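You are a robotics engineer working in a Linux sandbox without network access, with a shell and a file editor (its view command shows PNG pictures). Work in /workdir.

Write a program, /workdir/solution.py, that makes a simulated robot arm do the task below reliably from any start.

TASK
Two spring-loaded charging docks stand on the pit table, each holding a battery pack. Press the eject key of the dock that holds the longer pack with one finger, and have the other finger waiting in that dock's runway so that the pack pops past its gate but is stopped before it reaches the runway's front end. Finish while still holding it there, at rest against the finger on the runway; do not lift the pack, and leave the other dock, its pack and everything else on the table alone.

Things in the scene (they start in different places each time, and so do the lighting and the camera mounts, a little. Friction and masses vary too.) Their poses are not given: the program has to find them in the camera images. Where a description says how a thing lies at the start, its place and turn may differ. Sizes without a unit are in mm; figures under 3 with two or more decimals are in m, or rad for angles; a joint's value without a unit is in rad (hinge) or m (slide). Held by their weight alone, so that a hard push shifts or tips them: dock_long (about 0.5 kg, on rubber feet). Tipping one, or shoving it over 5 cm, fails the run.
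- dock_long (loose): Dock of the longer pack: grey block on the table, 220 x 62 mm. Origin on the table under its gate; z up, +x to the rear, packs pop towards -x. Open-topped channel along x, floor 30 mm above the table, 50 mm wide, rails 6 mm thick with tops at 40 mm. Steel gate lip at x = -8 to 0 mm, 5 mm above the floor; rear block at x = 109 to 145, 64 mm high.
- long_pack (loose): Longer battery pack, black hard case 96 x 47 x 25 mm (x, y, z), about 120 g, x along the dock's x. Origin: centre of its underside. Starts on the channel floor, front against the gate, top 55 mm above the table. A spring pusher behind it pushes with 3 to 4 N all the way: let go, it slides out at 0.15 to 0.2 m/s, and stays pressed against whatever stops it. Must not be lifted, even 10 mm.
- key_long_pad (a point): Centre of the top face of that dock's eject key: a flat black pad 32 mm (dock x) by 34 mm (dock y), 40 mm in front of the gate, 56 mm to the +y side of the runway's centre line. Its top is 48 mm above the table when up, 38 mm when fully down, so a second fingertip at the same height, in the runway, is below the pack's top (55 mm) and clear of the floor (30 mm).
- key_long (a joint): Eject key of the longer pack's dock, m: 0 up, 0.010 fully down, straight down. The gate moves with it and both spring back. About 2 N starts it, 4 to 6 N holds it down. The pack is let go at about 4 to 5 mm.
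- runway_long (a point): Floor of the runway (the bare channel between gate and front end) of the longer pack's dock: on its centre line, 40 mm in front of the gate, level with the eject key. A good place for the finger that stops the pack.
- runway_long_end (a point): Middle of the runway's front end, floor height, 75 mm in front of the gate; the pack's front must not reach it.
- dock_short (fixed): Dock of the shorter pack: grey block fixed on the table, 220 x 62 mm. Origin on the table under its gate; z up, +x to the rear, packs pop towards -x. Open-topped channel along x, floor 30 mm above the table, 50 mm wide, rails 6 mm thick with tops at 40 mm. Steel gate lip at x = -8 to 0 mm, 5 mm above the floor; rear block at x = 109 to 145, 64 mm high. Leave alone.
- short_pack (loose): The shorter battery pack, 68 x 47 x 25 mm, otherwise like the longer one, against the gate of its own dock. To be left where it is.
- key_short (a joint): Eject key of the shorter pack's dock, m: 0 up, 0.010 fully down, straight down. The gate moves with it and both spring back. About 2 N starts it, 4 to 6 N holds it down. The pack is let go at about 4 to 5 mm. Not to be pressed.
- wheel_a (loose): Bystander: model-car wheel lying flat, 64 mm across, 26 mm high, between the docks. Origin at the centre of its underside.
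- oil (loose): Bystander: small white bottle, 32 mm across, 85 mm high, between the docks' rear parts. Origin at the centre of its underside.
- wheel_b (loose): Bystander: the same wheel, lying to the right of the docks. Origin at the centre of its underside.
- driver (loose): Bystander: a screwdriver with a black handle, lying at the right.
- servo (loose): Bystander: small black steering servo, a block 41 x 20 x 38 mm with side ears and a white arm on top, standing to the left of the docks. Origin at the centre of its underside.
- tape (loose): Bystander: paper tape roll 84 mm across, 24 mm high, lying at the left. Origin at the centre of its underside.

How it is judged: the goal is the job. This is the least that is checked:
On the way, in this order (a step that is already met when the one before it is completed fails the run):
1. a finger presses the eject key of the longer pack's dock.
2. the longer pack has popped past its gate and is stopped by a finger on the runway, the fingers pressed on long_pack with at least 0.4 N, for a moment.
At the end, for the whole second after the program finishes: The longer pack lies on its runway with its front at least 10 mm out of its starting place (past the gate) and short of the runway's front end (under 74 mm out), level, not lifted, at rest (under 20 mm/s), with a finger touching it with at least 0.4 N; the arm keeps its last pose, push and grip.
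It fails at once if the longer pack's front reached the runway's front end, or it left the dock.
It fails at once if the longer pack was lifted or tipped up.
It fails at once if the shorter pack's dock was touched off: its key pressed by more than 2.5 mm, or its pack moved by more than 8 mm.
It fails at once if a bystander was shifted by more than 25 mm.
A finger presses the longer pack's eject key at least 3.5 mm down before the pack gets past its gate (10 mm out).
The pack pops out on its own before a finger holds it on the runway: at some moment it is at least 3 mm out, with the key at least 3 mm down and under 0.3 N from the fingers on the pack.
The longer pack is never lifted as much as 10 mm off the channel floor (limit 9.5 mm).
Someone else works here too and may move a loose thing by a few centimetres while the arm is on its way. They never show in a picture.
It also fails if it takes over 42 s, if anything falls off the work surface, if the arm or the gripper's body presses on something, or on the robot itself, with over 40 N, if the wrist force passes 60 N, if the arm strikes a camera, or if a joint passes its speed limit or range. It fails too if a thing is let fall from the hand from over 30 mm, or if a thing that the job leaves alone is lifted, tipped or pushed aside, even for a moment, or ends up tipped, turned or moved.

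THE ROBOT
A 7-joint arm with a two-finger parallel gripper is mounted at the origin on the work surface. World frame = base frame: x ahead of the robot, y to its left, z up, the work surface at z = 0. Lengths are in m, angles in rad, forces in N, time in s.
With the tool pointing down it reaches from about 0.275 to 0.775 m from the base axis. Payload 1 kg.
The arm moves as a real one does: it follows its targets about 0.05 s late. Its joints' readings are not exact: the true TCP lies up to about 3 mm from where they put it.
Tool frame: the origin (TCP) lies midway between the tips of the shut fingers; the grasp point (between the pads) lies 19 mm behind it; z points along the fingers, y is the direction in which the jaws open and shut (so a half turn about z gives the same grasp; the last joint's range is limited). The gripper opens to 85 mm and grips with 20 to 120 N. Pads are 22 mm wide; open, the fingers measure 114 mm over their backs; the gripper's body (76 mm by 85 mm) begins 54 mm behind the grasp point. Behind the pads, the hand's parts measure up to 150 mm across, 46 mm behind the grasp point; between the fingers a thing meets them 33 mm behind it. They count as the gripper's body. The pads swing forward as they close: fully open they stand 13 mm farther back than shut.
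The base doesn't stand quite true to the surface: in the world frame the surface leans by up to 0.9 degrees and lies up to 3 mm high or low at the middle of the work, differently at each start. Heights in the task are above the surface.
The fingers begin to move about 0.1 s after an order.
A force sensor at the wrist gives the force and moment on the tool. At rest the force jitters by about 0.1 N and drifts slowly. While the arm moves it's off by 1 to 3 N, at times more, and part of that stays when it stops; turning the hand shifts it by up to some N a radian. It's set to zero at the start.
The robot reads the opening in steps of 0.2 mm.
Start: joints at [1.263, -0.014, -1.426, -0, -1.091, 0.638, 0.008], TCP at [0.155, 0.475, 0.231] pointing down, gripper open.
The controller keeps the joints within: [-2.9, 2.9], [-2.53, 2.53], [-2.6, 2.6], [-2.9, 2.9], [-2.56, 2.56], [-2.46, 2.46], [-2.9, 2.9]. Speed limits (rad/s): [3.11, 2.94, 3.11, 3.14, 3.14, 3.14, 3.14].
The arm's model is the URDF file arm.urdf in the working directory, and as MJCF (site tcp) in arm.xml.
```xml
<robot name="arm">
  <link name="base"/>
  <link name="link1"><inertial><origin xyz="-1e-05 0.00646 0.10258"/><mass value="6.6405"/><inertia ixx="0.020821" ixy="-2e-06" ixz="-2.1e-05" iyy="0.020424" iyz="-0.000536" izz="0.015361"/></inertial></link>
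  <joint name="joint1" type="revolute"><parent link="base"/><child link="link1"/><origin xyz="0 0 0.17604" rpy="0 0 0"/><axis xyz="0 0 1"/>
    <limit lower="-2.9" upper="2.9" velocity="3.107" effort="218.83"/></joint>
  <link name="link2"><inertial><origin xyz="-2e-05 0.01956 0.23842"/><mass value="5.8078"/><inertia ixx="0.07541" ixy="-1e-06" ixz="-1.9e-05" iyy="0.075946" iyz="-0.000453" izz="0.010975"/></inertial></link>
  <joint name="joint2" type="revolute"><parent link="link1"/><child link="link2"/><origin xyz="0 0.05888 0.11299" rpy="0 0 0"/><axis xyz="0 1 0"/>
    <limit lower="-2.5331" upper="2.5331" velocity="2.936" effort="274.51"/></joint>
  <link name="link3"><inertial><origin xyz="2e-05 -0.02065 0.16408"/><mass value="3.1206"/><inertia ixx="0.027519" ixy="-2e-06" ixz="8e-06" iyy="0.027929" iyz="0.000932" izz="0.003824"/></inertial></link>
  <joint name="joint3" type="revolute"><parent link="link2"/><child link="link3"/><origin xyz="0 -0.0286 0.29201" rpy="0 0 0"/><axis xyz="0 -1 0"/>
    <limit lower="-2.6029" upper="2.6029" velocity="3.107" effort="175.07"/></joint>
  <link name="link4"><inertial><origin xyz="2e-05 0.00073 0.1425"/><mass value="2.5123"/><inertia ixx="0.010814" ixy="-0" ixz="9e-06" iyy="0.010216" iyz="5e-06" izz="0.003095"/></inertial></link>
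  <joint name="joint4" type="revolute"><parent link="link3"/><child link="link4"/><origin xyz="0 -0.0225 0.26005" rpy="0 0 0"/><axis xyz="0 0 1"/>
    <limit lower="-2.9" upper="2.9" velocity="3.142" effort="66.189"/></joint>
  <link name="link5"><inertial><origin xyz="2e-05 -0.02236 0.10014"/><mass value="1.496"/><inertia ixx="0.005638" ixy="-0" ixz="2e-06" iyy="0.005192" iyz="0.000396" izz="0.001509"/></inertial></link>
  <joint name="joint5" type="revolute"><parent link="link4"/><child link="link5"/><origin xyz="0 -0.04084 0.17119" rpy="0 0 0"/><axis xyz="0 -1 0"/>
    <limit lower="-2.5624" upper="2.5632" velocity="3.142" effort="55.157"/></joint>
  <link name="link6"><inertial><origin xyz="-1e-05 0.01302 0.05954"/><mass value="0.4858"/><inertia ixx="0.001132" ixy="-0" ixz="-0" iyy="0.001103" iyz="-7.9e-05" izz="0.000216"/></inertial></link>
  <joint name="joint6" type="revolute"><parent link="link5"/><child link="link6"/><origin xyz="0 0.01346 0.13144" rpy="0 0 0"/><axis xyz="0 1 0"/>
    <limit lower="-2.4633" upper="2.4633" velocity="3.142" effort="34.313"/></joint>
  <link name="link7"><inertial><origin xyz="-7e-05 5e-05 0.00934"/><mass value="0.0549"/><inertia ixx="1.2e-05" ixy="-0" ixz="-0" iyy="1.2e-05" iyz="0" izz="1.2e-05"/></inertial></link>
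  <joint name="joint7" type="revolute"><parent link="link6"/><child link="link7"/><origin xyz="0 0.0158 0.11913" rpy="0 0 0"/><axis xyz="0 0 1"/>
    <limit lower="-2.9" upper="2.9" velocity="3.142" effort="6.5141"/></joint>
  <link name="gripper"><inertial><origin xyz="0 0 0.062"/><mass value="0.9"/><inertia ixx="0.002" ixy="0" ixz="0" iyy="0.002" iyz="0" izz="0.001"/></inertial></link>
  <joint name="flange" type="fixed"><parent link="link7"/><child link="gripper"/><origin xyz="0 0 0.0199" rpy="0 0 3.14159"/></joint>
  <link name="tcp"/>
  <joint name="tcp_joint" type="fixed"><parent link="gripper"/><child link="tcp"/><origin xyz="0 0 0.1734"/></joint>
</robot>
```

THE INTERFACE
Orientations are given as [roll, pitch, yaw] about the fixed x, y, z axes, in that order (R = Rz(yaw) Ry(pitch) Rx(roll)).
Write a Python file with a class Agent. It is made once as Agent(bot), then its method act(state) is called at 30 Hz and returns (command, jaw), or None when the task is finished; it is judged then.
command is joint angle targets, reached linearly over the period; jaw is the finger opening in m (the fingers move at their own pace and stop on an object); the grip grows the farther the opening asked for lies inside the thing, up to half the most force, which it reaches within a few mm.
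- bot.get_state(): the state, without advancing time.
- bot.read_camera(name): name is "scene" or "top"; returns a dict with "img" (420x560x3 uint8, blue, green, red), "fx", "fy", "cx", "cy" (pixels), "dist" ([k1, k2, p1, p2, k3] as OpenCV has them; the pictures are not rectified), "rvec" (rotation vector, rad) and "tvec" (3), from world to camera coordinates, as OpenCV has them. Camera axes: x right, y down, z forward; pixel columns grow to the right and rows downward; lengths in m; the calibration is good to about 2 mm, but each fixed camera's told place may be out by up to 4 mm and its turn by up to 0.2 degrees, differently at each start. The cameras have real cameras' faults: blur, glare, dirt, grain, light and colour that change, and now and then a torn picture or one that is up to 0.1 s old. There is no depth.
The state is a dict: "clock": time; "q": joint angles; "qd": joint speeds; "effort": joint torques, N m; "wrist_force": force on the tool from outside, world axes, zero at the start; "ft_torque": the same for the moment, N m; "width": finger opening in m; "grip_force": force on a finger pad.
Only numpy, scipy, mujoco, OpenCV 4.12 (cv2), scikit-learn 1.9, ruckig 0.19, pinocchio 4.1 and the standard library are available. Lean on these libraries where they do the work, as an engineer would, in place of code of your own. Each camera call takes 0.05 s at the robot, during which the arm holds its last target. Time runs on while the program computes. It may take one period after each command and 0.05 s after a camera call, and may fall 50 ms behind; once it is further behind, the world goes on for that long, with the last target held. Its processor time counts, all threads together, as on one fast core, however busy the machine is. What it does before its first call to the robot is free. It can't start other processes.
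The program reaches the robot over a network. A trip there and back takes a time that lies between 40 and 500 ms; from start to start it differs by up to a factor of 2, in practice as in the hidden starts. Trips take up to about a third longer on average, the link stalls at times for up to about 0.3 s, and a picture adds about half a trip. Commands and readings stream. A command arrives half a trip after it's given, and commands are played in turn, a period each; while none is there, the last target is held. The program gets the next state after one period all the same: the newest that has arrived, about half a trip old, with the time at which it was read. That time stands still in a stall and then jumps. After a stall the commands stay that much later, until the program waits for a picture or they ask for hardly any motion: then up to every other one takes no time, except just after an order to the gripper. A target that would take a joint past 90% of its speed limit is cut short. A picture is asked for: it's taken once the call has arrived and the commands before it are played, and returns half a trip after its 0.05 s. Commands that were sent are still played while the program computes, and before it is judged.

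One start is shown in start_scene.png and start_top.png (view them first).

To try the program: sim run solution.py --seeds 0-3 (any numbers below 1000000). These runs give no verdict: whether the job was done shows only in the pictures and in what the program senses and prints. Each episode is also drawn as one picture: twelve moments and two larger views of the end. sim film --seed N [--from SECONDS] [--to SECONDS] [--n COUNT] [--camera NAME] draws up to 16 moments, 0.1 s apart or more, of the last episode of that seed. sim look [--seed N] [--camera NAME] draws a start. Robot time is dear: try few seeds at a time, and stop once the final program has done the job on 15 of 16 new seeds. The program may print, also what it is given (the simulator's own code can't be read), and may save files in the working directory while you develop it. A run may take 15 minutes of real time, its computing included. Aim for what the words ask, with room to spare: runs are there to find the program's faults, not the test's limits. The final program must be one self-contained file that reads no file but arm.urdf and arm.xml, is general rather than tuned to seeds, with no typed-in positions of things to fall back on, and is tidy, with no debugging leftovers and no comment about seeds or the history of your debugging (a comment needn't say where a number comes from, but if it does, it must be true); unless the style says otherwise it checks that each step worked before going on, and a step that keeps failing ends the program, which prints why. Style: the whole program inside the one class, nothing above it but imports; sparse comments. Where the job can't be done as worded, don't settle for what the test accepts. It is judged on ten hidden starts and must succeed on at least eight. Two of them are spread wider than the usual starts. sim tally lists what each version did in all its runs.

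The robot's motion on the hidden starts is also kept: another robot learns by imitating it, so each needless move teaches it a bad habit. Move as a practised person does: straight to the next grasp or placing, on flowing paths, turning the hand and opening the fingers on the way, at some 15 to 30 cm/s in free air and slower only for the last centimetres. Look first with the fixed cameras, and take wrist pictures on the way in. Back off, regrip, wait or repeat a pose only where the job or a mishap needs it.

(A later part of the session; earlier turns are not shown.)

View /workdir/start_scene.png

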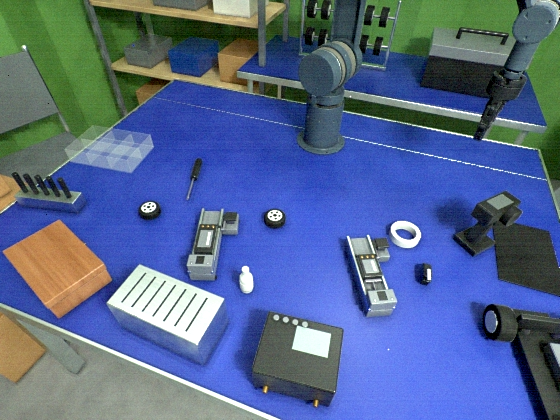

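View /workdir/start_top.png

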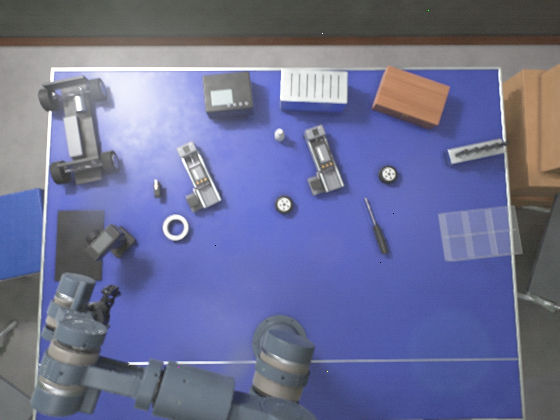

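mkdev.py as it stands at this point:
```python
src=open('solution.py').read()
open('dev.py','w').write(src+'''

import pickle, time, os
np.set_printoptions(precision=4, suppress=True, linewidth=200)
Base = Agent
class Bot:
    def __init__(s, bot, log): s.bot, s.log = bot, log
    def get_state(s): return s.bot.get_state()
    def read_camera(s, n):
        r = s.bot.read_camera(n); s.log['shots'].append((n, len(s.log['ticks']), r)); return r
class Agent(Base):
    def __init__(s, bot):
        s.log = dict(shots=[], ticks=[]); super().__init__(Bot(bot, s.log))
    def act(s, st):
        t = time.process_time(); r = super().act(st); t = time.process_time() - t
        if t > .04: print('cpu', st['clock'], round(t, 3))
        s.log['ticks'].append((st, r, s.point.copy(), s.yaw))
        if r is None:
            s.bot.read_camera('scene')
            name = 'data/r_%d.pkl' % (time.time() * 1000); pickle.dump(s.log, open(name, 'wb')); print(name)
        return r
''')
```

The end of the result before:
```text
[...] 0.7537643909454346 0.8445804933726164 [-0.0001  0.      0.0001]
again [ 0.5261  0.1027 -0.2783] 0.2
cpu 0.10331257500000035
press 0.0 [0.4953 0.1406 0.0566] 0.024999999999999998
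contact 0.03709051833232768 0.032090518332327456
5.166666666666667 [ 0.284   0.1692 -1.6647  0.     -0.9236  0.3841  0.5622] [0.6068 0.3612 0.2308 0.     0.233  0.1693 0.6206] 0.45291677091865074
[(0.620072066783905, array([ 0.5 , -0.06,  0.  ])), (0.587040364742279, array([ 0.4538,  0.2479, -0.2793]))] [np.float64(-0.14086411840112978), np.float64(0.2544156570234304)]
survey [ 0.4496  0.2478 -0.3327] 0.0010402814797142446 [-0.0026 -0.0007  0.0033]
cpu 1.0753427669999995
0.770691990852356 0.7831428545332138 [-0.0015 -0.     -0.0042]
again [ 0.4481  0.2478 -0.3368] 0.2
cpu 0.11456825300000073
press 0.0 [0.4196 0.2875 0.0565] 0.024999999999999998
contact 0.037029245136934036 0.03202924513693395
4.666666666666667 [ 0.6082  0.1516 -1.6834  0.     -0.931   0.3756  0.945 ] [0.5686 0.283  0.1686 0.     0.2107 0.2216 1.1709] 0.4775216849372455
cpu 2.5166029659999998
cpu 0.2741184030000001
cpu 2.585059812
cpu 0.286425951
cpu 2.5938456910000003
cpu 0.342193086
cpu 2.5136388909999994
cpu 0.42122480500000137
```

```bash
cd /workdir; python3 mkdev.py; sim run dev.py --seeds 0-2
```

```text
seed 0: ran (6.72 s, 0.62 s of it while the program computed)
  peaks (forces smoothed over 0.04 s; joint_speed as a share of its limit): {'wrist_N': 4.48, 'joint_speed': 0.36}
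  printed:
    [(0.620072066783905, array([ 0.5 , -0.06,  0.  ])), (0.587040364742279, array([ 0.4538,  0.2479, -0.2793]))] [np.float64(-0.14086411840112978), np.float64(0.2544156570234304)]
    survey [ 0.4496  0.2478 -0.3327] 0.0010402814797142446 [-0.0026 -0.0007  0.0033]
    cpu 0.0 1.134
    0.7577508091926575 0.7364942443833897 [-0.0016 -0.0003 -0.003 ]
    again [ 0.448   0.2476 -0.3356] 0.2
    cpu 2.9583 0.148
    press 3.8 [0.4195 0.2872 0.0565] 0.024999999999999998
    contact 0.05416986128562895 0.04987361481304759
    data/r_1799216148590.pkl
seed 1: ran (8.35 s, 0.63 s of it while the program computed)
  peaks (forces smoothed over 0.04 s; joint_speed as a share of its limit): {'wrist_N': 8.63, 'joint_speed': 0.22}
  printed:
    [(0.6881014704704285, array([0.4716, 0.1144, 0.1396])), (0.6668335199356079, array([ 0.5939, -0.2576,  0.2793]))] [np.float64(-0.10862406418342674), np.float64(0.3082438888203607)]
    survey [ 0.5963 -0.2601  0.321 ] -0.0013562404866456212 [ 0.0042 -0.0003 -0.0034]
    cpu 0.0 1.118
    0.7023286819458008 0.7704624326572839 [ 0.0005 -0.0001  0.002 ]
    again [ 0.5968 -0.2602  0.3229] 0.16666666666666666
    cpu 4.5417 0.149
    press 5.325 [ 0.55   -0.2463  0.0541] 0.025
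    contact 0.04705312445158741 0.044143759513354405
    data/r_1799216150297.pkl
seed 2: ran (7.23 s, 0.67 s of it while the program computed)
  peaks (forces smoothed over 0.04 s; joint_speed as a share of its limit): {'wrist_N': 7.84, 'joint_speed': 0.2}
  printed:
    [(0.7231132984161377, array([ 0.5283,  0.1016, -0.2793])), (0.6194233298301697, array([ 0.4402, -0.1186, -0.2793]))] [np.float64(0.2074361711992847), np.float64(-0.1289650139136338)]
    survey [ 0.5261  0.1027 -0.2784] 0.0011097538316760826 [-0.003   0.0002 -0.0041]
    cpu 0.0 1.172
    0.7140120267868042 0.8338826315554414 [-0.0002 -0.0001  0.0005]
    again [ 0.526   0.1026 -0.2779] 0.13333333333333333
    cpu 3.375 0.105
    press 4.1417 [0.4952 0.1405 0.0566] 0.025
    contact 0.04767204572837089 0.044943087165009436
    data/r_1799216148852.pkl
seed 0 drawn, picture: /workdir/pics/film_7_0.png
seed 1 drawn, picture: /workdir/pics/film_7_1.png
seed 2 drawn, picture: /workdir/pics/film_7_2.png
3 run
```

```bash
cd /workdir; cat > pl.py <<'E'
import pickle,sys,numpy as np,mujoco
m=mujoco.MjModel.from_xml_path('arm.xml');D=mujoco.MjData(m)
np.set_printoptions(precision=2,suppress=True,linewidth=200,floatmode='fixed',sign=' ')
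for f in sys.argv[1:]:
    L=pickle.load(open(f,'rb'));print(f);k=[s[1] for s in L['shots'] if s[1]>0][0]
    for st,r,p,yaw in L['ticks'][k-4:]:
        D.qpos[:]=st['q'];mujoco.mj_kinematics(m,D);x=D.site('tcp').xpos
        c,s=np.cos(yaw),np.sin(yaw);R=np.array([[c,s,0],[-s,c,0],[0,0,1]])
        print('%.2f cmd %.1f z %.1f'%(st['clock'],p[2]*1e3,x[2]*1e3),(R@(x-p))[:2]*1e3,'F',R@st['wrist_force'],'T',R@st['ft_torque'],'%.1f %.1f'%(st['width']*1e3,st['grip_force']))
E
python3 pl.py data/r_*
```

View /workdir/pics/film_7_1.png

```text
data/r_1799216148590.pkl
2.84 cmd 92.2 z 106.7 [ 0.39  0.98] F [-1.26  1.05 -0.50] T [ 0.03  0.06 -0.01] 47.1 0.0
2.88 cmd 91.7 z 101.9 [ 0.37  1.19] F [-1.64  1.26 -0.85] T [ 0.03  0.05 -0.01] 47.1 0.0
2.91 cmd 91.6 z 98.1 [ 0.48  1.33] F [-1.66  1.10 -1.05] T [ 0.02  0.04 -0.01] 47.1 0.0
2.93 cmd 91.5 z 95.8 [ 0.54  1.41] F [-0.87  0.02 -0.70] T [ 0.01  0.03 -0.01] 47.1 0.0
2.96 cmd 91.5 z 94.1 [ 0.56  1.44] F [-0.61  0.57 -0.28] T [ 0.02  0.03 -0.01] 47.1 0.0
3.21 cmd 91.4 z 91.7 [-0.02  0.66] F [-1.01  0.61 -0.39] T [ 0.02  0.03 -0.01] 47.1 0.0
3.24 cmd 91.0 z 91.7 [-0.09  0.61] F [-0.94  0.54 -0.25] T [ 0.03  0.03 -0.02] 47.1 0.0
3.27 cmd 90.2 z 91.7 [-0.21  0.54] F [-1.01  0.42 -0.31] T [ 0.01  0.03 -0.02] 47.1 0.0
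3.31 cmd 88.9 z 91.7 [-0.38  0.44] F [-1.14  0.57 -0.36] T [ 0.02  0.03 -0.01] 47.1 0.0
3.33 cmd 87.0 z 91.7 [-0.61  0.31] F [-1.04  0.54 -0.26] T [ 0.02  0.03 -0.01] 47.1 0.0
3.38 cmd 84.5 z 91.7 [-0.90  0.12] F [-0.81  1.00 -0.21] T [ 0.03  0.03 -0.01] 47.1 0.0
3.41 cmd 81.7 z 91.6 [-1.27 -0.22] F [-0.50  1.07  0.01] T [ 0.03  0.02 -0.01] 47.1 0.0
3.43 cmd 78.5 z 91.4 [-1.65 -0.60] F [-0.69  0.75  0.34] T [ 0.03  0.02 -0.01] 47.1 0.0
3.48 cmd 75.3 z 90.9 [-2.23 -1.30] F [-0.75  0.35  0.41] T [ 0.02  0.02 -0.00] 47.1 0.0
3.51 cmd 71.9 z 89.7 [-2.59 -1.82] F [-1.20 -0.02  0.11] T [ 0.01  0.03 -0.01] 47.1 0.0
3.54 cmd 68.7 z 87.7 [-2.64 -2.10] F [-1.44  0.48 -0.45] T [ 0.01  0.03 -0.01] 47.1 0.0
3.58 cmd 65.8 z 84.9 [-2.41 -2.03] F [-1.32  0.85  0.38] T [ 0.01  0.03 -0.01] 47.1 0.0
3.61 cmd 63.2 z 81.4 [-1.86 -1.58] F [-0.52  0.21 -1.70] T [ 0.03  0.03 -0.00] 47.1 0.0
3.64 cmd 61.1 z 77.8 [-1.20 -0.91] F [-0.03  1.28 -1.33] T [ 0.04  0.01 -0.01] 47.1 0.0
3.67 cmd 59.5 z 74.9 [-0.79 -0.51] F [-0.39  1.04 -0.31] T [ 0.03  0.01 -0.01] 47.1 0.0
3.71 cmd 58.3 z 70.1 [-0.30 -0.03] F [-1.01  1.60 -0.13] T [ 0.02  0.03 -0.01] 47.1 0.0
3.73 cmd 57.4 z 67.4 [-0.06  0.21] F [-0.81  0.73 -0.27] T [ 0.01  0.02 -0.01] 47.1 0.0
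3.77 cmd 56.5 z 63.2 [ 0.30  0.63] F [-1.21  1.19  0.06] T [ 0.03  0.04 -0.01] 47.1 0.0
3.80 cmd 55.7 z 61.0 [ 0.48  0.84] F [-1.33  0.98  0.01] T [ 0.03  0.03 -0.01] 47.1 0.0
3.84 cmd 54.9 z 58.2 [ 0.70  1.11] F [-1.14  0.53 -0.28] T [ 0.03  0.02 -0.01] 47.1 0.0
3.87 cmd 54.0 z 57.1 [ 0.75  1.17] F [-1.02  0.63 -0.79] T [ 0.03  0.01 -0.01] 47.1 0.0
3.90 cmd 53.2 z 56.1 [ 0.71  1.10] F [-1.02  1.10 -0.99] T [ 0.03  0.02 -0.01] 47.1 0.0
3.93 cmd 52.4 z 55.5 [ 0.56  0.86] F [-0.25  0.59 -0.83] T [ 0.03  0.02 -0.01] 47.1 0.0
3.98 cmd 51.5 z 55.2 [ 0.24  0.38] F [-0.69  0.80 -0.03] T [ 0.02  0.02 -0.01] 47.1 0.0
4.01 cmd 50.7 z 54.9 [-0.03 -0.00] F [-0.58  0.08  0.09] T [ 0.02  0.03 -0.01] 47.1 0.0
4.03 cmd 49.9 z 54.7 [-0.21 -0.26] F [-0.27  0.37  0.49] T [ 0.01  0.03 -0.00] 47.1 0.0
4.07 cmd 49.0 z 54.2 [-0.35 -0.48] F [-0.75  0.50  0.90] T [ 0.01  0.02 -0.01] 47.1 0.0
4.10 cmd 48.2 z 53.5 [-0.41 -0.58] F [-0.97  0.76  0.13] T [ 0.02  0.02 -0.00] 47.1 0.0
4.14 cmd 47.4 z 52.5 [-0.38 -0.57] F [-0.79  1.39  1.64] T [-0.11 -0.02 -0.00] 47.1 1.1
4.17 cmd 47.4 z 51.7 [-0.40 -0.60] F [-0.44  0.69  2.72] T [-0.10 -0.07  0.01] 47.1 1.3
4.21 cmd 47.4 z 50.8 [-0.39 -0.61] F [-0.88  0.29  3.18] T [-0.12 -0.05  0.00] 47.1 1.5
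4.24 cmd 47.4 z 50.0 [-0.39 -0.62] F [-0.78  0.53  3.67] T [-0.13 -0.04 -0.00] 47.1 1.6
4.28 cmd 47.4 z 49.1 [-0.38 -0.63] F [-0.90  0.21  3.81] T [-0.15 -0.04 -0.00] 47.1 1.7
4.31 cmd 47.4 z 48.3 [-0.37 -0.62] F [-0.79 -0.22  2.92] T [-0.22 -0.03  0.00] 47.1 1.8
4.33 cmd 47.4 z 47.7 [-0.34 -0.58] F [-0.59 -0.54  3.29] T [-0.32  0.02 -0.01] 47.1 1.9
4.38 cmd 47.4 z 47.3 [-0.34 -0.58] F [-1.40 -0.71  2.76] T [-0.30  0.19 -0.04] 47.1 1.6
4.40 cmd 47.4 z 47.3 [-0.34 -0.57] F [-1.33 -0.58  2.96] T [-0.32  0.17 -0.03] 47.1 1.6
4.43 cmd 47.4 z 47.3 [-0.35 -0.58] F [-1.34 -0.63  3.02] T [-0.31  0.16 -0.03] 47.1 1.6
4.47 cmd 47.4 z 47.3 [-0.24 -0.54] F [ 3.54 -2.50  3.86] T [-0.41 -1.29 -0.36] 47.1 7.3
4.50 cmd 47.4 z 47.3 [-0.26 -0.57] F [ 1.18  0.09  3.60] T [-0.19 -0.31 -0.13] 47.1 3.2
4.53 cmd 47.4 z 47.3 [-0.25 -0.58] F [ 0.85 -0.15  3.52] T [-0.17 -0.24 -0.13] 47.1 3.1
4.58 cmd 47.4 z 47.3 [-0.25 -0.57] F [ 0.80  0.01  3.65] T [-0.18 -0.24 -0.12] 47.1 3.1
4.60 cmd 47.4 z 47.3 [-0.26 -0.58] F [ 0.69 -0.12  3.68] T [-0.18 -0.24 -0.13] 47.1 3.1
4.64 cmd 47.4 z 47.3 [-0.25 -0.57] F [ 0.58  0.12  3.82] T [-0.17 -0.24 -0.13] 47.1 3.1
4.67 cmd 47.4 z 47.3 [-0.25 -0.58] F [ 0.85 -0.04  3.50] T [-0.18 -0.25 -0.13] 47.1 3.1
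4.70 cmd 47.4 z 47.3 [-0.26 -0.58] F [ 0.92 -0.08  3.81] T [-0.18 -0.24 -0.14] 47.1 3.1
4.72 cmd 47.4 z 47.3 [-0.26 -0.58] F [ 0.62 -0.04  3.62] T [-0.18 -0.24 -0.13] 47.1 3.1
4.78 cmd 47.4 z 47.3 [-0.25 -0.58] F [ 0.83  0.22  3.76] T [-0.18 -0.24 -0.13] 47.1 3.1
4.81 cmd 47.4 z 47.3 [-0.25 -0.57] F [ 0.84  0.24  3.72] T [-0.18 -0.24 -0.14] 47.1 3.1
4.84 cmd 47.4 z 47.3 [-0.26 -0.58] F [ 0.84 -0.13  3.87] T [-0.17 -0.24 -0.13] 47.1 3.1
4.88 cmd 47.4 z 47.3 [-0.26 -0.58] F [ 0.75  0.13  3.70] T [-0.17 -0.24 -0.13] 47.1 3.1
4.90 cmd 47.4 z 47.3 [-0.27 -0.59] F [ 0.75 -0.07  3.62] T [-0.17 -0.24 -0.13] 47.1 3.1
4.93 cmd 47.4 z 47.3 [-0.25 -0.58] F [ 0.78 -0.05  3.72] T [-0.18 -0.25 -0.13] 47.1 3.1
4.97 cmd 47.4 z 47.3 [-0.25 -0.58] F [ 0.69  0.01  3.86] T [-0.18 -0.25 -0.14] 47.1 3.1
5.01 cmd 47.4 z 47.3 [-0.25 -0.58] F [ 0.73  0.10  3.68] T [-0.18 -0.24 -0.13] 47.1 3.1
5.04 cmd 47.4 z 47.3 [-0.25 -0.58] F [ 0.86  0.40  3.77] T [-0.18 -0.24 -0.13] 47.1 3.1
5.08 cmd 47.4 z 47.3 [-0.26 -0.57] F [ 0.67  0.12  3.66] T [-0.18 -0.24 -0.13] 47.1 3.1
5.10 cmd 47.4 z 47.3 [-0.26 -0.58] F [ 0.73  0.12  3.66] T [-0.18 -0.24 -0.13] 47.1 3.1
5.13 cmd 47.4 z 47.3 [-0.26 -0.58] F [ 0.86  0.22  3.75] T [-0.17 -0.25 -0.13] 47.1 3.1
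5.17 cmd 47.4 z 47.3 [-0.25 -0.58] F [ 0.86  0.15  3.75] T [-0.18 -0.24 -0.13] 47.1 3.1
data/r_1799216148852.pkl
3.24 cmd 92.3 z 102.4 [-0.30  0.39] F [-0.83  1.56 -1.03] T [ 0.02  0.03 -0.00] 47.1 0.0
3.27 cmd 91.8 z 98.4 [ 0.13  0.66] F [ 0.18  0.14 -1.75] T [-0.01  0.00 -0.00] 47.1 0.0
3.31 cmd 91.6 z 95.3 [ 0.60  0.94] F [-0.55  1.22 -0.41] T [-0.00 -0.01 -0.00] 47.1 0.0
3.34 cmd 91.6 z 93.1 [ 0.94  1.15] F [-0.77  0.48 -0.03] T [ 0.01 -0.01  0.00] 47.1 0.0
3.38 cmd 91.6 z 91.9 [ 1.05  1.23] F [ 0.34  0.51 -0.10] T [-0.00 -0.01 -0.00] 47.1 0.0
3.54 cmd 91.4 z 91.5 [ 0.44  0.85] F [-0.19  0.30  0.13] T [-0.00  0.01 -0.00] 47.1 0.0
3.58 cmd 91.0 z 91.5 [ 0.42  0.84] F [-0.05  0.23  0.20] T [-0.00  0.00 -0.00] 47.1 0.0
3.61 cmd 90.2 z 91.5 [ 0.38  0.80] F [ 0.07  0.50  0.28] T [-0.00  0.00  0.00] 47.1 0.0
3.64 cmd 88.9 z 91.5 [ 0.33  0.77] F [-0.08  0.38  0.34] T [ 0.00  0.00 -0.00] 47.1 0.0
3.67 cmd 87.0 z 91.6 [ 0.22  0.69] F [ 0.24  0.88  0.32] T [ 0.00 -0.02  0.01] 47.1 0.0
3.71 cmd 84.6 z 91.5 [-0.05  0.51] F [ 0.19  0.44  0.44] T [ 0.00 -0.01  0.00] 47.1 0.0
3.74 cmd 81.7 z 91.2 [-0.52  0.20] F [ 0.00  0.77  0.25] T [ 0.00 -0.00 -0.00] 47.1 0.0
3.77 cmd 78.6 z 90.7 [-1.19 -0.22] F [ 1.01 -0.05  0.82] T [ 0.00 -0.01 -0.00] 47.1 0.0
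3.81 cmd 75.3 z 89.7 [-1.92 -0.69] F [ 0.65 -0.55  1.31] T [ 0.01  0.01 -0.00] 47.1 0.0
3.84 cmd 72.0 z 87.9 [-2.47 -1.04] F [ 0.55  0.07  1.80] T [-0.01  0.02 -0.01] 47.1 0.0
3.88 cmd 68.8 z 85.2 [-2.65 -1.15] F [ 0.41 -0.36  1.69] T [-0.01  0.01 -0.00] 47.1 0.0
3.91 cmd 65.8 z 81.7 [-2.43 -1.01] F [ 0.36 -0.82  1.68] T [-0.01  0.01 -0.01] 47.1 0.0
3.94 cmd 63.3 z 77.8 [-1.93 -0.70] F [-1.01 -0.88  0.66] T [ 0.00  0.01 -0.00] 47.1 0.0
3.98 cmd 61.2 z 73.6 [-1.24 -0.35] F [ 0.15 -0.54  0.01] T [ 0.00  0.00 -0.00] 47.1 0.0
4.01 cmd 59.6 z 69.5 [-0.52  0.02] F [-0.79 -1.06 -0.88] T [ 0.00 -0.00 -0.00] 47.1 0.0
4.04 cmd 58.4 z 65.7 [ 0.12  0.32] F [-1.67  0.40 -1.03] T [ 0.01 -0.01  0.01] 47.1 0.0
4.08 cmd 57.4 z 62.4 [ 0.63  0.56] F [-1.07  0.38 -1.11] T [ 0.01 -0.01  0.01] 47.1 0.0
4.11 cmd 56.6 z 59.7 [ 1.01  0.75] F [ 0.46  0.49 -0.46] T [ 0.01 -0.00 -0.00] 47.1 0.0
4.14 cmd 55.8 z 57.7 [ 1.21  0.83] F [ 0.94  0.60 -0.45] T [-0.00 -0.01  0.00] 47.1 0.0
4.17 cmd 54.9 z 56.5 [ 1.23  0.81] F [ 1.44  0.59 -0.28] T [-0.00 -0.00 -0.01] 47.1 0.0
4.21 cmd 54.1 z 55.8 [ 1.04  0.68] F [ 0.70  0.06  0.06] T [ 0.00  0.00 -0.01] 47.1 0.0
4.24 cmd 53.3 z 55.4 [ 0.69  0.44] F [ 0.28  0.43 -0.05] T [ 0.01 -0.00 -0.00] 47.1 0.0
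4.28 cmd 52.4 z 55.2 [ 0.25  0.15] F [-0.07  0.05  0.37] T [-0.01  0.00 -0.00] 47.1 0.0
4.31 cmd 51.6 z 55.0 [-0.15 -0.12] F [-0.15  0.21  0.25] T [-0.00  0.00  0.00] 47.1 0.0
4.34 cmd 50.8 z 54.6 [-0.45 -0.30] F [-0.46  0.03  0.27] T [-0.01  0.00 -0.00] 47.1 0.0
4.38 cmd 49.9 z 54.0 [-0.60 -0.41] F [ 0.36  0.28  0.36] T [ 0.00  0.00  0.00] 47.1 0.0
4.41 cmd 49.1 z 53.3 [-0.62 -0.42] F [ 0.27  0.32  0.37] T [ 0.00 -0.00  0.01] 47.1 0.0
4.44 cmd 48.3 z 52.4 [-0.55 -0.38] F [-0.08  0.04  0.11] T [ 0.00  0.00 -0.00] 47.1 0.0
4.47 cmd 47.4 z 51.5 [-0.44 -0.31] F [ 0.74 -0.28  0.64] T [ 0.00 -0.00  0.01] 47.1 0.0
4.51 cmd 46.6 z 50.5 [-0.31 -0.23] F [ 1.01 -0.06  0.68] T [-0.00  0.00 -0.00] 47.1 0.0
4.54 cmd 45.8 z 49.5 [-0.19 -0.16] F [ 0.57  0.57  0.30] T [ 0.01  0.00 -0.00] 47.1 0.0
4.58 cmd 44.9 z 48.5 [-0.10 -0.10] F [ 0.13 -0.39  0.42] T [ 0.01  0.00 -0.00] 47.1 0.0
4.61 cmd 44.1 z 47.7 [-0.12 -0.13] F [ 0.52  0.20  3.41] T [-0.18 -0.14  0.02] 47.1 1.4
4.64 cmd 43.3 z 46.9 [-0.13 -0.14] F [ 0.81 -0.32  3.67] T [-0.21 -0.17  0.03] 47.1 1.5
4.67 cmd 42.4 z 46.1 [-0.14 -0.15] F [ 1.19 -0.37  3.72] T [-0.22 -0.21  0.03] 47.1 1.6
4.70 cmd 41.6 z 45.5 [-0.15 -0.15] F [ 1.32 -0.10  3.99] T [-0.25 -0.24  0.03] 47.1 1.6
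4.74 cmd 40.8 z 44.5 [-0.15 -0.16] F [ 1.21 -0.60  3.90] T [-0.28 -0.28  0.04] 47.1 1.8
4.78 cmd 40.8 z 43.7 [-0.16 -0.17] F [ 0.84 -1.07  3.57] T [-0.32 -0.31  0.05] 47.1 1.9
4.81 cmd 40.8 z 42.9 [-0.20 -0.19] F [ 1.00 -1.32  3.02] T [-0.26 -0.26  0.04] 47.1 1.7
4.84 cmd 40.8 z 42.0 [-0.19 -0.18] F [ 1.36 -1.67  3.63] T [-0.31 -0.26  0.04] 47.1 1.8
4.88 cmd 40.8 z 41.2 [-0.17 -0.17] F [ 0.54 -1.01  3.83] T [-0.38 -0.20  0.03] 47.1 2.0
4.90 cmd 40.8 z 40.7 [-0.15 -0.16] F [ 0.75 -1.32  3.71] T [-0.44 -0.12  0.02] 47.1 2.0
4.94 cmd 40.8 z 40.5 [-0.02 -0.13] F [ 1.53 -1.21  8.20] T [-0.29 -0.20 -0.16] 47.1 3.8
4.97 cmd 40.8 z 40.5 [-0.01 -0.15] F [ 1.20 -0.42  8.02] T [-0.17 -0.13 -0.18] 47.1 3.8
5.01 cmd 40.8 z 40.5 [-0.01 -0.15] F [ 0.77 -0.36  7.58] T [-0.18 -0.09 -0.17] 47.1 3.7
5.04 cmd 40.8 z 40.5 [-0.00 -0.14] F [ 0.99 -0.52  7.52] T [-0.18 -0.08 -0.17] 47.1 3.7
5.08 cmd 40.8 z 40.5 [-0.01 -0.14] F [ 0.97 -0.67  7.75] T [-0.18 -0.09 -0.16] 47.1 3.7
5.11 cmd 40.8 z 40.5 [-0.01 -0.15] F [ 0.76 -0.42  7.56] T [-0.17 -0.09 -0.17] 47.1 3.7
5.14 cmd 40.8 z 40.5 [-0.01 -0.15] F [ 0.82 -0.56  7.98] T [-0.17 -0.10 -0.17] 47.1 3.7
5.17 cmd 40.8 z 40.5 [-0.02 -0.15] F [ 1.03 -0.77  7.63] T [-0.18 -0.10 -0.17] 47.1 3.7
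5.20 cmd 40.8 z 40.5 [-0.01 -0.14] F [ 0.96 -0.83  7.49] T [-0.17 -0.09 -0.17] 47.1 3.7
5.24 cmd 40.8 z 40.5 [-0.01 -0.15] F [ 0.92 -0.59  7.46] T [-0.18 -0.09 -0.17] 47.1 3.7
5.28 cmd 40.8 z 40.5 [-0.00 -0.15] F [ 0.91 -0.39  7.80] T [-0.18 -0.08 -0.17] 47.1 3.7
5.31 cmd 40.8 z 40.5 [-0.01 -0.15] F [ 0.92 -0.75  7.75] T [-0.18 -0.09 -0.17] 47.1 3.7
5.34 cmd 40.8 z 40.5 [-0.01 -0.15] F [ 0.98 -0.47  7.76] T [-0.18 -0.09 -0.17] 47.1 3.7
5.38 cmd 40.8 z 40.5 [-0.01 -0.15] F [ 0.86 -0.77  7.66] T [-0.18 -0.09 -0.17] 47.1 3.7
5.41 cmd 40.8 z 40.5 [-0.01 -0.15] F [ 0.83 -0.73  7.80] T [-0.18 -0.09 -0.17] 47.1 3.7
5.44 cmd 40.8 z 40.5 [-0.01 -0.15] F [ 0.93 -0.65  7.83] T [-0.18 -0.09 -0.16] 47.1 3.7
5.47 cmd 40.8 z 40.5 [-0.01 -0.15] F [ 0.69 -0.57  7.76] T [-0.18 -0.09 -0.17] 47.1 3.7
5.51 cmd 40.8 z 40.5 [-0.01 -0.14] F [ 0.99 -0.46  7.81] T [-0.18 -0.09 -0.16] 47.1 3.7
5.54 cmd 40.8 z 40.5 [-0.01 -0.14] F [ 1.06 -0.49  7.64] T [-0.18 -0.09 -0.17] 47.1 3.7
5.58 cmd 40.8 z 40.5 [-0.01 -0.15] F [ 0.89 -0.46  7.68] T [-0.18 -0.10 -0.17] 47.1 3.7
5.61 cmd 40.8 z 40.5 [-0.01 -0.15] F [ 0.72 -0.43  7.61] T [-0.17 -0.09 -0.17] 47.1 3.7
5.64 cmd 40.8 z 40.5 [-0.00 -0.15] F [ 0.81 -0.68  7.87] T [-0.18 -0.09 -0.17] 47.1 3.7
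5.67 cmd 40.8 z 40.5 [-0.01 -0.15] F [ 1.01 -0.46  7.74] T [-0.18 -0.09 -0.17] 47.1 3.7
5.71 cmd 40.8 z 40.5 [-0.01 -0.14] F [ 0.75 -0.51  7.88] T [-0.18 -0.09 -0.17] 47.1 3.7
5.74 cmd 40.8 z 40.5 [-0.01 -0.15] F [ 0.94 -0.74  7.74] T [-0.18 -0.09 -0.17] 47.1 3.7
5.77 cmd 40.8 z 40.5 [-0.00 -0.15] F [ 0.87 -0.38  7.80] T [-0.18 -0.09 -0.17] 47.1 3.7
data/r_1799216150297.pkl
4.41 cmd 89.8 z 101.0 [ 2.94 -1.74] F [ 1.08 -0.12  0.67] T [ 0.03 -0.02  0.00] 47.1 0.0
4.44 cmd 89.3 z 98.0 [ 2.12 -0.39] F [ 0.81  0.64 -0.27] T [ 0.03 -0.01 -0.00] 47.1 0.0
4.47 cmd 89.2 z 95.9 [ 1.17  0.47] F [-0.13 -0.11 -0.12] T [ 0.00  0.03  0.01] 47.1 0.0
4.51 cmd 89.1 z 94.3 [ 0.58  1.03] F [-0.03 -0.12 -0.07] T [ 0.02  0.01 -0.01] 47.1 0.0
4.54 cmd 89.1 z 93.2 [ 0.34  1.25] F [-0.03  0.11 -0.06] T [ 0.01  0.00  0.00] 47.1 0.0
4.72 cmd 89.0 z 91.9 [ 0.29  1.30] F [ 0.34 -0.09  0.32] T [ 0.00  0.00  0.00] 47.1 0.0
4.76 cmd 88.6 z 91.7 [ 0.28  1.31] F [ 0.24  0.07  0.13] T [ 0.00  0.00  0.01] 47.1 0.0
4.79 cmd 87.8 z 91.5 [ 0.31  1.25] F [ 0.68 -0.19  0.39] T [ 0.01 -0.00  0.00] 47.1 0.0
4.83 cmd 86.5 z 91.2 [ 0.35  1.13] F [ 0.19 -0.42 -0.03] T [-0.00 -0.00  0.01] 47.1 0.0
4.86 cmd 84.6 z 90.8 [ 0.32  0.97] F [ 0.21 -0.40  0.42] T [-0.00 -0.01 -0.00] 47.1 0.0
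4.88 cmd 82.1 z 90.5 [ 0.26  0.87] F [ 0.41  0.03  0.35] T [ 0.00 -0.00  0.00] 47.1 0.0
4.92 cmd 79.2 z 89.6 [ 0.08  0.79] F [ 0.64 -0.31  0.09] T [-0.00 -0.00 -0.00] 47.1 0.0
4.96 cmd 76.1 z 88.4 [-0.11  0.78] F [ 1.37  0.32  0.48] T [-0.01 -0.01  0.00] 47.1 0.0
4.99 cmd 72.8 z 86.6 [-0.32  0.82] F [ 0.95  0.21  1.22] T [-0.00  0.00 -0.00] 47.1 0.0
5.03 cmd 69.5 z 84.3 [-0.50  0.86] F [ 0.61  0.29  0.80] T [ 0.00  0.00  0.00] 47.1 0.0
5.06 cmd 66.3 z 81.3 [-0.59  0.83] F [ 1.36 -0.62  0.62] T [ 0.01  0.00  0.00] 47.1 0.0
5.09 cmd 63.4 z 77.8 [-0.53  0.70] F [ 0.65 -0.54  0.80] T [ 0.01  0.01  0.00] 47.1 0.0
5.12 cmd 60.8 z 74.0 [-0.34  0.47] F [-0.00  0.58  0.71] T [ 0.00  0.01  0.00] 47.1 0.0
5.15 cmd 58.7 z 71.0 [-0.13  0.25] F [ 0.32  0.37  0.64] T [ 0.00  0.01  0.00] 47.1 0.0
5.18 cmd 57.1 z 67.2 [ 0.17 -0.06] F [ 0.25 -0.12  0.75] T [-0.00  0.00 -0.00] 47.1 0.0
5.22 cmd 55.9 z 62.6 [ 0.56 -0.45] F [-0.20 -1.09 -0.18] T [-0.00 -0.00  0.01] 47.1 0.0
5.26 cmd 55.0 z 59.5 [ 0.83 -0.71] F [ 0.26 -1.17 -2.05] T [-0.01 -0.00  0.01] 47.1 0.0
5.29 cmd 54.1 z 56.9 [ 1.04 -0.91] F [ 1.17  0.19 -0.75] T [-0.00 -0.00  0.00] 47.1 0.0
5.33 cmd 53.3 z 55.0 [ 1.15 -1.01] F [ 1.20 -0.30 -0.01] T [-0.01 -0.00  0.00] 47.1 0.0
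5.36 cmd 52.5 z 53.8 [ 1.13 -1.02] F [ 0.67  0.27 -0.37] T [-0.01 -0.00  0.00] 47.1 0.0
5.39 cmd 51.6 z 53.1 [ 0.96 -0.86] F [ 0.87 -0.26 -0.68] T [-0.01  0.00  0.00] 47.1 0.0
5.42 cmd 50.8 z 52.8 [ 0.67 -0.61] F [ 0.52  0.04 -0.46] T [ 0.00 -0.00 -0.00] 47.1 0.0
5.46 cmd 50.0 z 52.6 [ 0.30 -0.28] F [ 0.46  0.01  0.09] T [ 0.01  0.01 -0.00] 47.1 0.0
5.49 cmd 49.1 z 52.4 [-0.04  0.03] F [ 0.16 -0.00  0.09] T [ 0.00  0.01 -0.00] 47.1 0.0
5.53 cmd 48.3 z 52.1 [-0.31  0.26] F [ 0.07  0.13  0.56] T [ 0.01  0.01 -0.00] 47.1 0.0
5.56 cmd 47.5 z 51.5 [-0.46  0.38] F [-0.38  0.21  0.47] T [ 0.00  0.00  0.00] 47.1 0.0
5.59 cmd 46.6 z 50.8 [-0.51  0.42] F [ 0.09 -0.41  0.01] T [-0.00 -0.00  0.00] 47.1 0.0
5.62 cmd 45.8 z 50.0 [-0.46  0.39] F [ 0.69 -0.60  0.14] T [-0.00 -0.00 -0.00] 47.1 0.0
5.66 cmd 45.0 z 49.0 [-0.38  0.31] F [ 0.39 -0.16  0.02] T [-0.00 -0.01  0.00] 47.1 0.0
5.69 cmd 44.1 z 48.0 [-0.27  0.22] F [ 0.69 -0.11 -0.27] T [-0.00  0.00  0.00] 47.1 0.0
5.72 cmd 43.3 z 47.1 [-0.18  0.12] F [ 0.59 -0.86  2.08] T [-0.12  0.00 -0.01] 47.1 1.2
5.76 cmd 42.5 z 46.2 [-0.18  0.12] F [ 0.46 -0.67  2.52] T [-0.10  0.00 -0.01] 47.1 1.4
5.79 cmd 41.6 z 45.4 [-0.18  0.12] F [ 0.53 -0.42  2.74] T [-0.13 -0.03  0.00] 47.1 1.5
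5.83 cmd 40.8 z 44.6 [-0.17  0.12] F [ 0.78 -0.33  3.25] T [-0.14 -0.06  0.00] 47.1 1.6
5.86 cmd 40.0 z 43.8 [-0.17  0.12] F [ 0.67 -0.25  3.46] T [-0.16 -0.07  0.01] 47.1 1.7
5.89 cmd 40.0 z 43.0 [-0.15  0.11] F [ 1.07 -0.77  3.26] T [-0.18 -0.10  0.01] 47.1 1.8
5.92 cmd 40.0 z 42.1 [-0.16  0.10] F [ 1.00 -1.20  2.85] T [-0.15  0.00 -0.00] 47.1 1.7
5.96 cmd 40.0 z 41.3 [-0.17  0.12] F [ 1.23 -0.91  3.27] T [-0.20 -0.09  0.01] 47.1 1.8
5.99 cmd 40.0 z 40.4 [-0.14  0.09] F [ 1.42 -0.22  3.58] T [-0.11 -0.01 -0.00] 47.1 1.9
6.03 cmd 40.0 z 39.9 [-0.00  0.03] F [ 3.67  1.79  6.49] T [ 0.15 -1.43 -0.42] 47.1 8.4
6.06 cmd 40.0 z 39.7 [-0.02  0.02] F [ 2.94  1.13  8.50] T [ 0.28 -0.45 -0.18] 47.1 4.2
6.09 cmd 40.0 z 39.7 [-0.02  0.03] F [ 2.72  0.89  8.41] T [ 0.26 -0.40 -0.16] 47.1 4.1
6.12 cmd 40.0 z 39.7 [-0.02  0.03] F [ 2.57  0.93  8.38] T [ 0.23 -0.38 -0.17] 47.1 4.0
6.16 cmd 40.0 z 39.7 [-0.02  0.03] F [ 2.49  1.04  8.29] T [ 0.22 -0.38 -0.17] 47.1 4.0
6.19 cmd 40.0 z 39.7 [-0.01  0.04] F [ 2.64  0.96  8.19] T [ 0.21 -0.38 -0.16] 47.1 4.0
6.22 cmd 40.0 z 39.7 [-0.01  0.03] F [ 2.50  0.85  8.39] T [ 0.22 -0.39 -0.16] 47.1 4.0
6.25 cmd 40.0 z 39.7 [-0.01  0.03] F [ 2.70  0.78  8.48] T [ 0.22 -0.38 -0.16] 47.1 4.0
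6.29 cmd 40.0 z 39.7 [-0.01  0.03] F [ 2.64  0.77  8.34] T [ 0.22 -0.38 -0.17] 47.1 4.0
6.33 cmd 40.0 z 39.7 [-0.01  0.03] F [ 2.58  0.95  8.36] T [ 0.22 -0.38 -0.16] 47.1 4.0
6.36 cmd 40.0 z 39.7 [-0.01  0.03] F [ 2.56  0.86  8.32] T [ 0.22 -0.38 -0.16] 47.1 4.0
6.39 cmd 40.0 z 39.7 [-0.01  0.02] F [ 2.78  0.90  8.47] T [ 0.21 -0.38 -0.16] 47.1 4.0
6.42 cmd 40.0 z 39.7 [-0.02  0.03] F [ 2.51  0.85  8.50] T [ 0.22 -0.38 -0.17] 47.1 4.0
6.46 cmd 40.0 z 39.7 [-0.01  0.04] F [ 3.00  0.75  8.48] T [ 0.22 -0.37 -0.17] 47.1 4.0
6.49 cmd 40.0 z 39.7 [-0.02  0.03] F [ 2.87  0.85  8.23] T [ 0.22 -0.38 -0.16] 47.1 4.0
6.53 cmd 40.0 z 39.7 [-0.01  0.03] F [ 2.67  1.15  8.32] T [ 0.22 -0.38 -0.17] 47.1 4.0
6.56 cmd 40.0 z 39.7 [-0.02  0.03] F [ 2.67  1.22  8.38] T [ 0.22 -0.38 -0.17] 47.1 4.0
6.58 cmd 40.0 z 39.7 [-0.01  0.03] F [ 2.81  0.99  8.39] T [ 0.22 -0.38 -0.16] 47.1 4.0
6.62 cmd 40.0 z 39.7 [-0.01  0.04] F [ 2.83  0.94  8.43] T [ 0.21 -0.37 -0.16] 47.1 4.0
6.66 cmd 40.0 z 39.7 [-0.01  0.03] F [ 2.87  0.87  8.28] T [ 0.21 -0.38 -0.17] 47.1 4.0
6.69 cmd 40.0 z 39.7 [-0.02  0.04] F [ 2.67  0.79  8.59] T [ 0.22 -0.39 -0.16] 47.1 4.0
6.72 cmd 40.0 z 39.7 [-0.01  0.03] F [ 2.73  1.05  8.63] T [ 0.22 -0.38 -0.16] 47.1 4.0
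6.75 cmd 40.0 z 39.7 [-0.02  0.03] F [ 2.62  0.78  8.39] T [ 0.22 -0.38 -0.17] 47.1 4.0
6.78 cmd 40.0 z 39.7 [-0.01  0.03] F [ 2.75  0.99  8.37] T [ 0.21 -0.38 -0.17] 47.1 4.0
6.83 cmd 40.0 z 39.7 [-0.01  0.04] F [ 2.78  0.87  8.66] T [ 0.22 -0.38 -0.16] 47.1 4.0
6.86 cmd 40.0 z 39.7 [-0.02  0.03] F [ 2.64  0.68  8.38] T [ 0.22 -0.37 -0.16] 47.1 4.0
6.88 cmd 40.0 z 39.7 [-0.02  0.03] F [ 2.69  0.67  8.40] T [ 0.22 -0.38 -0.16] 47.1 4.0
```

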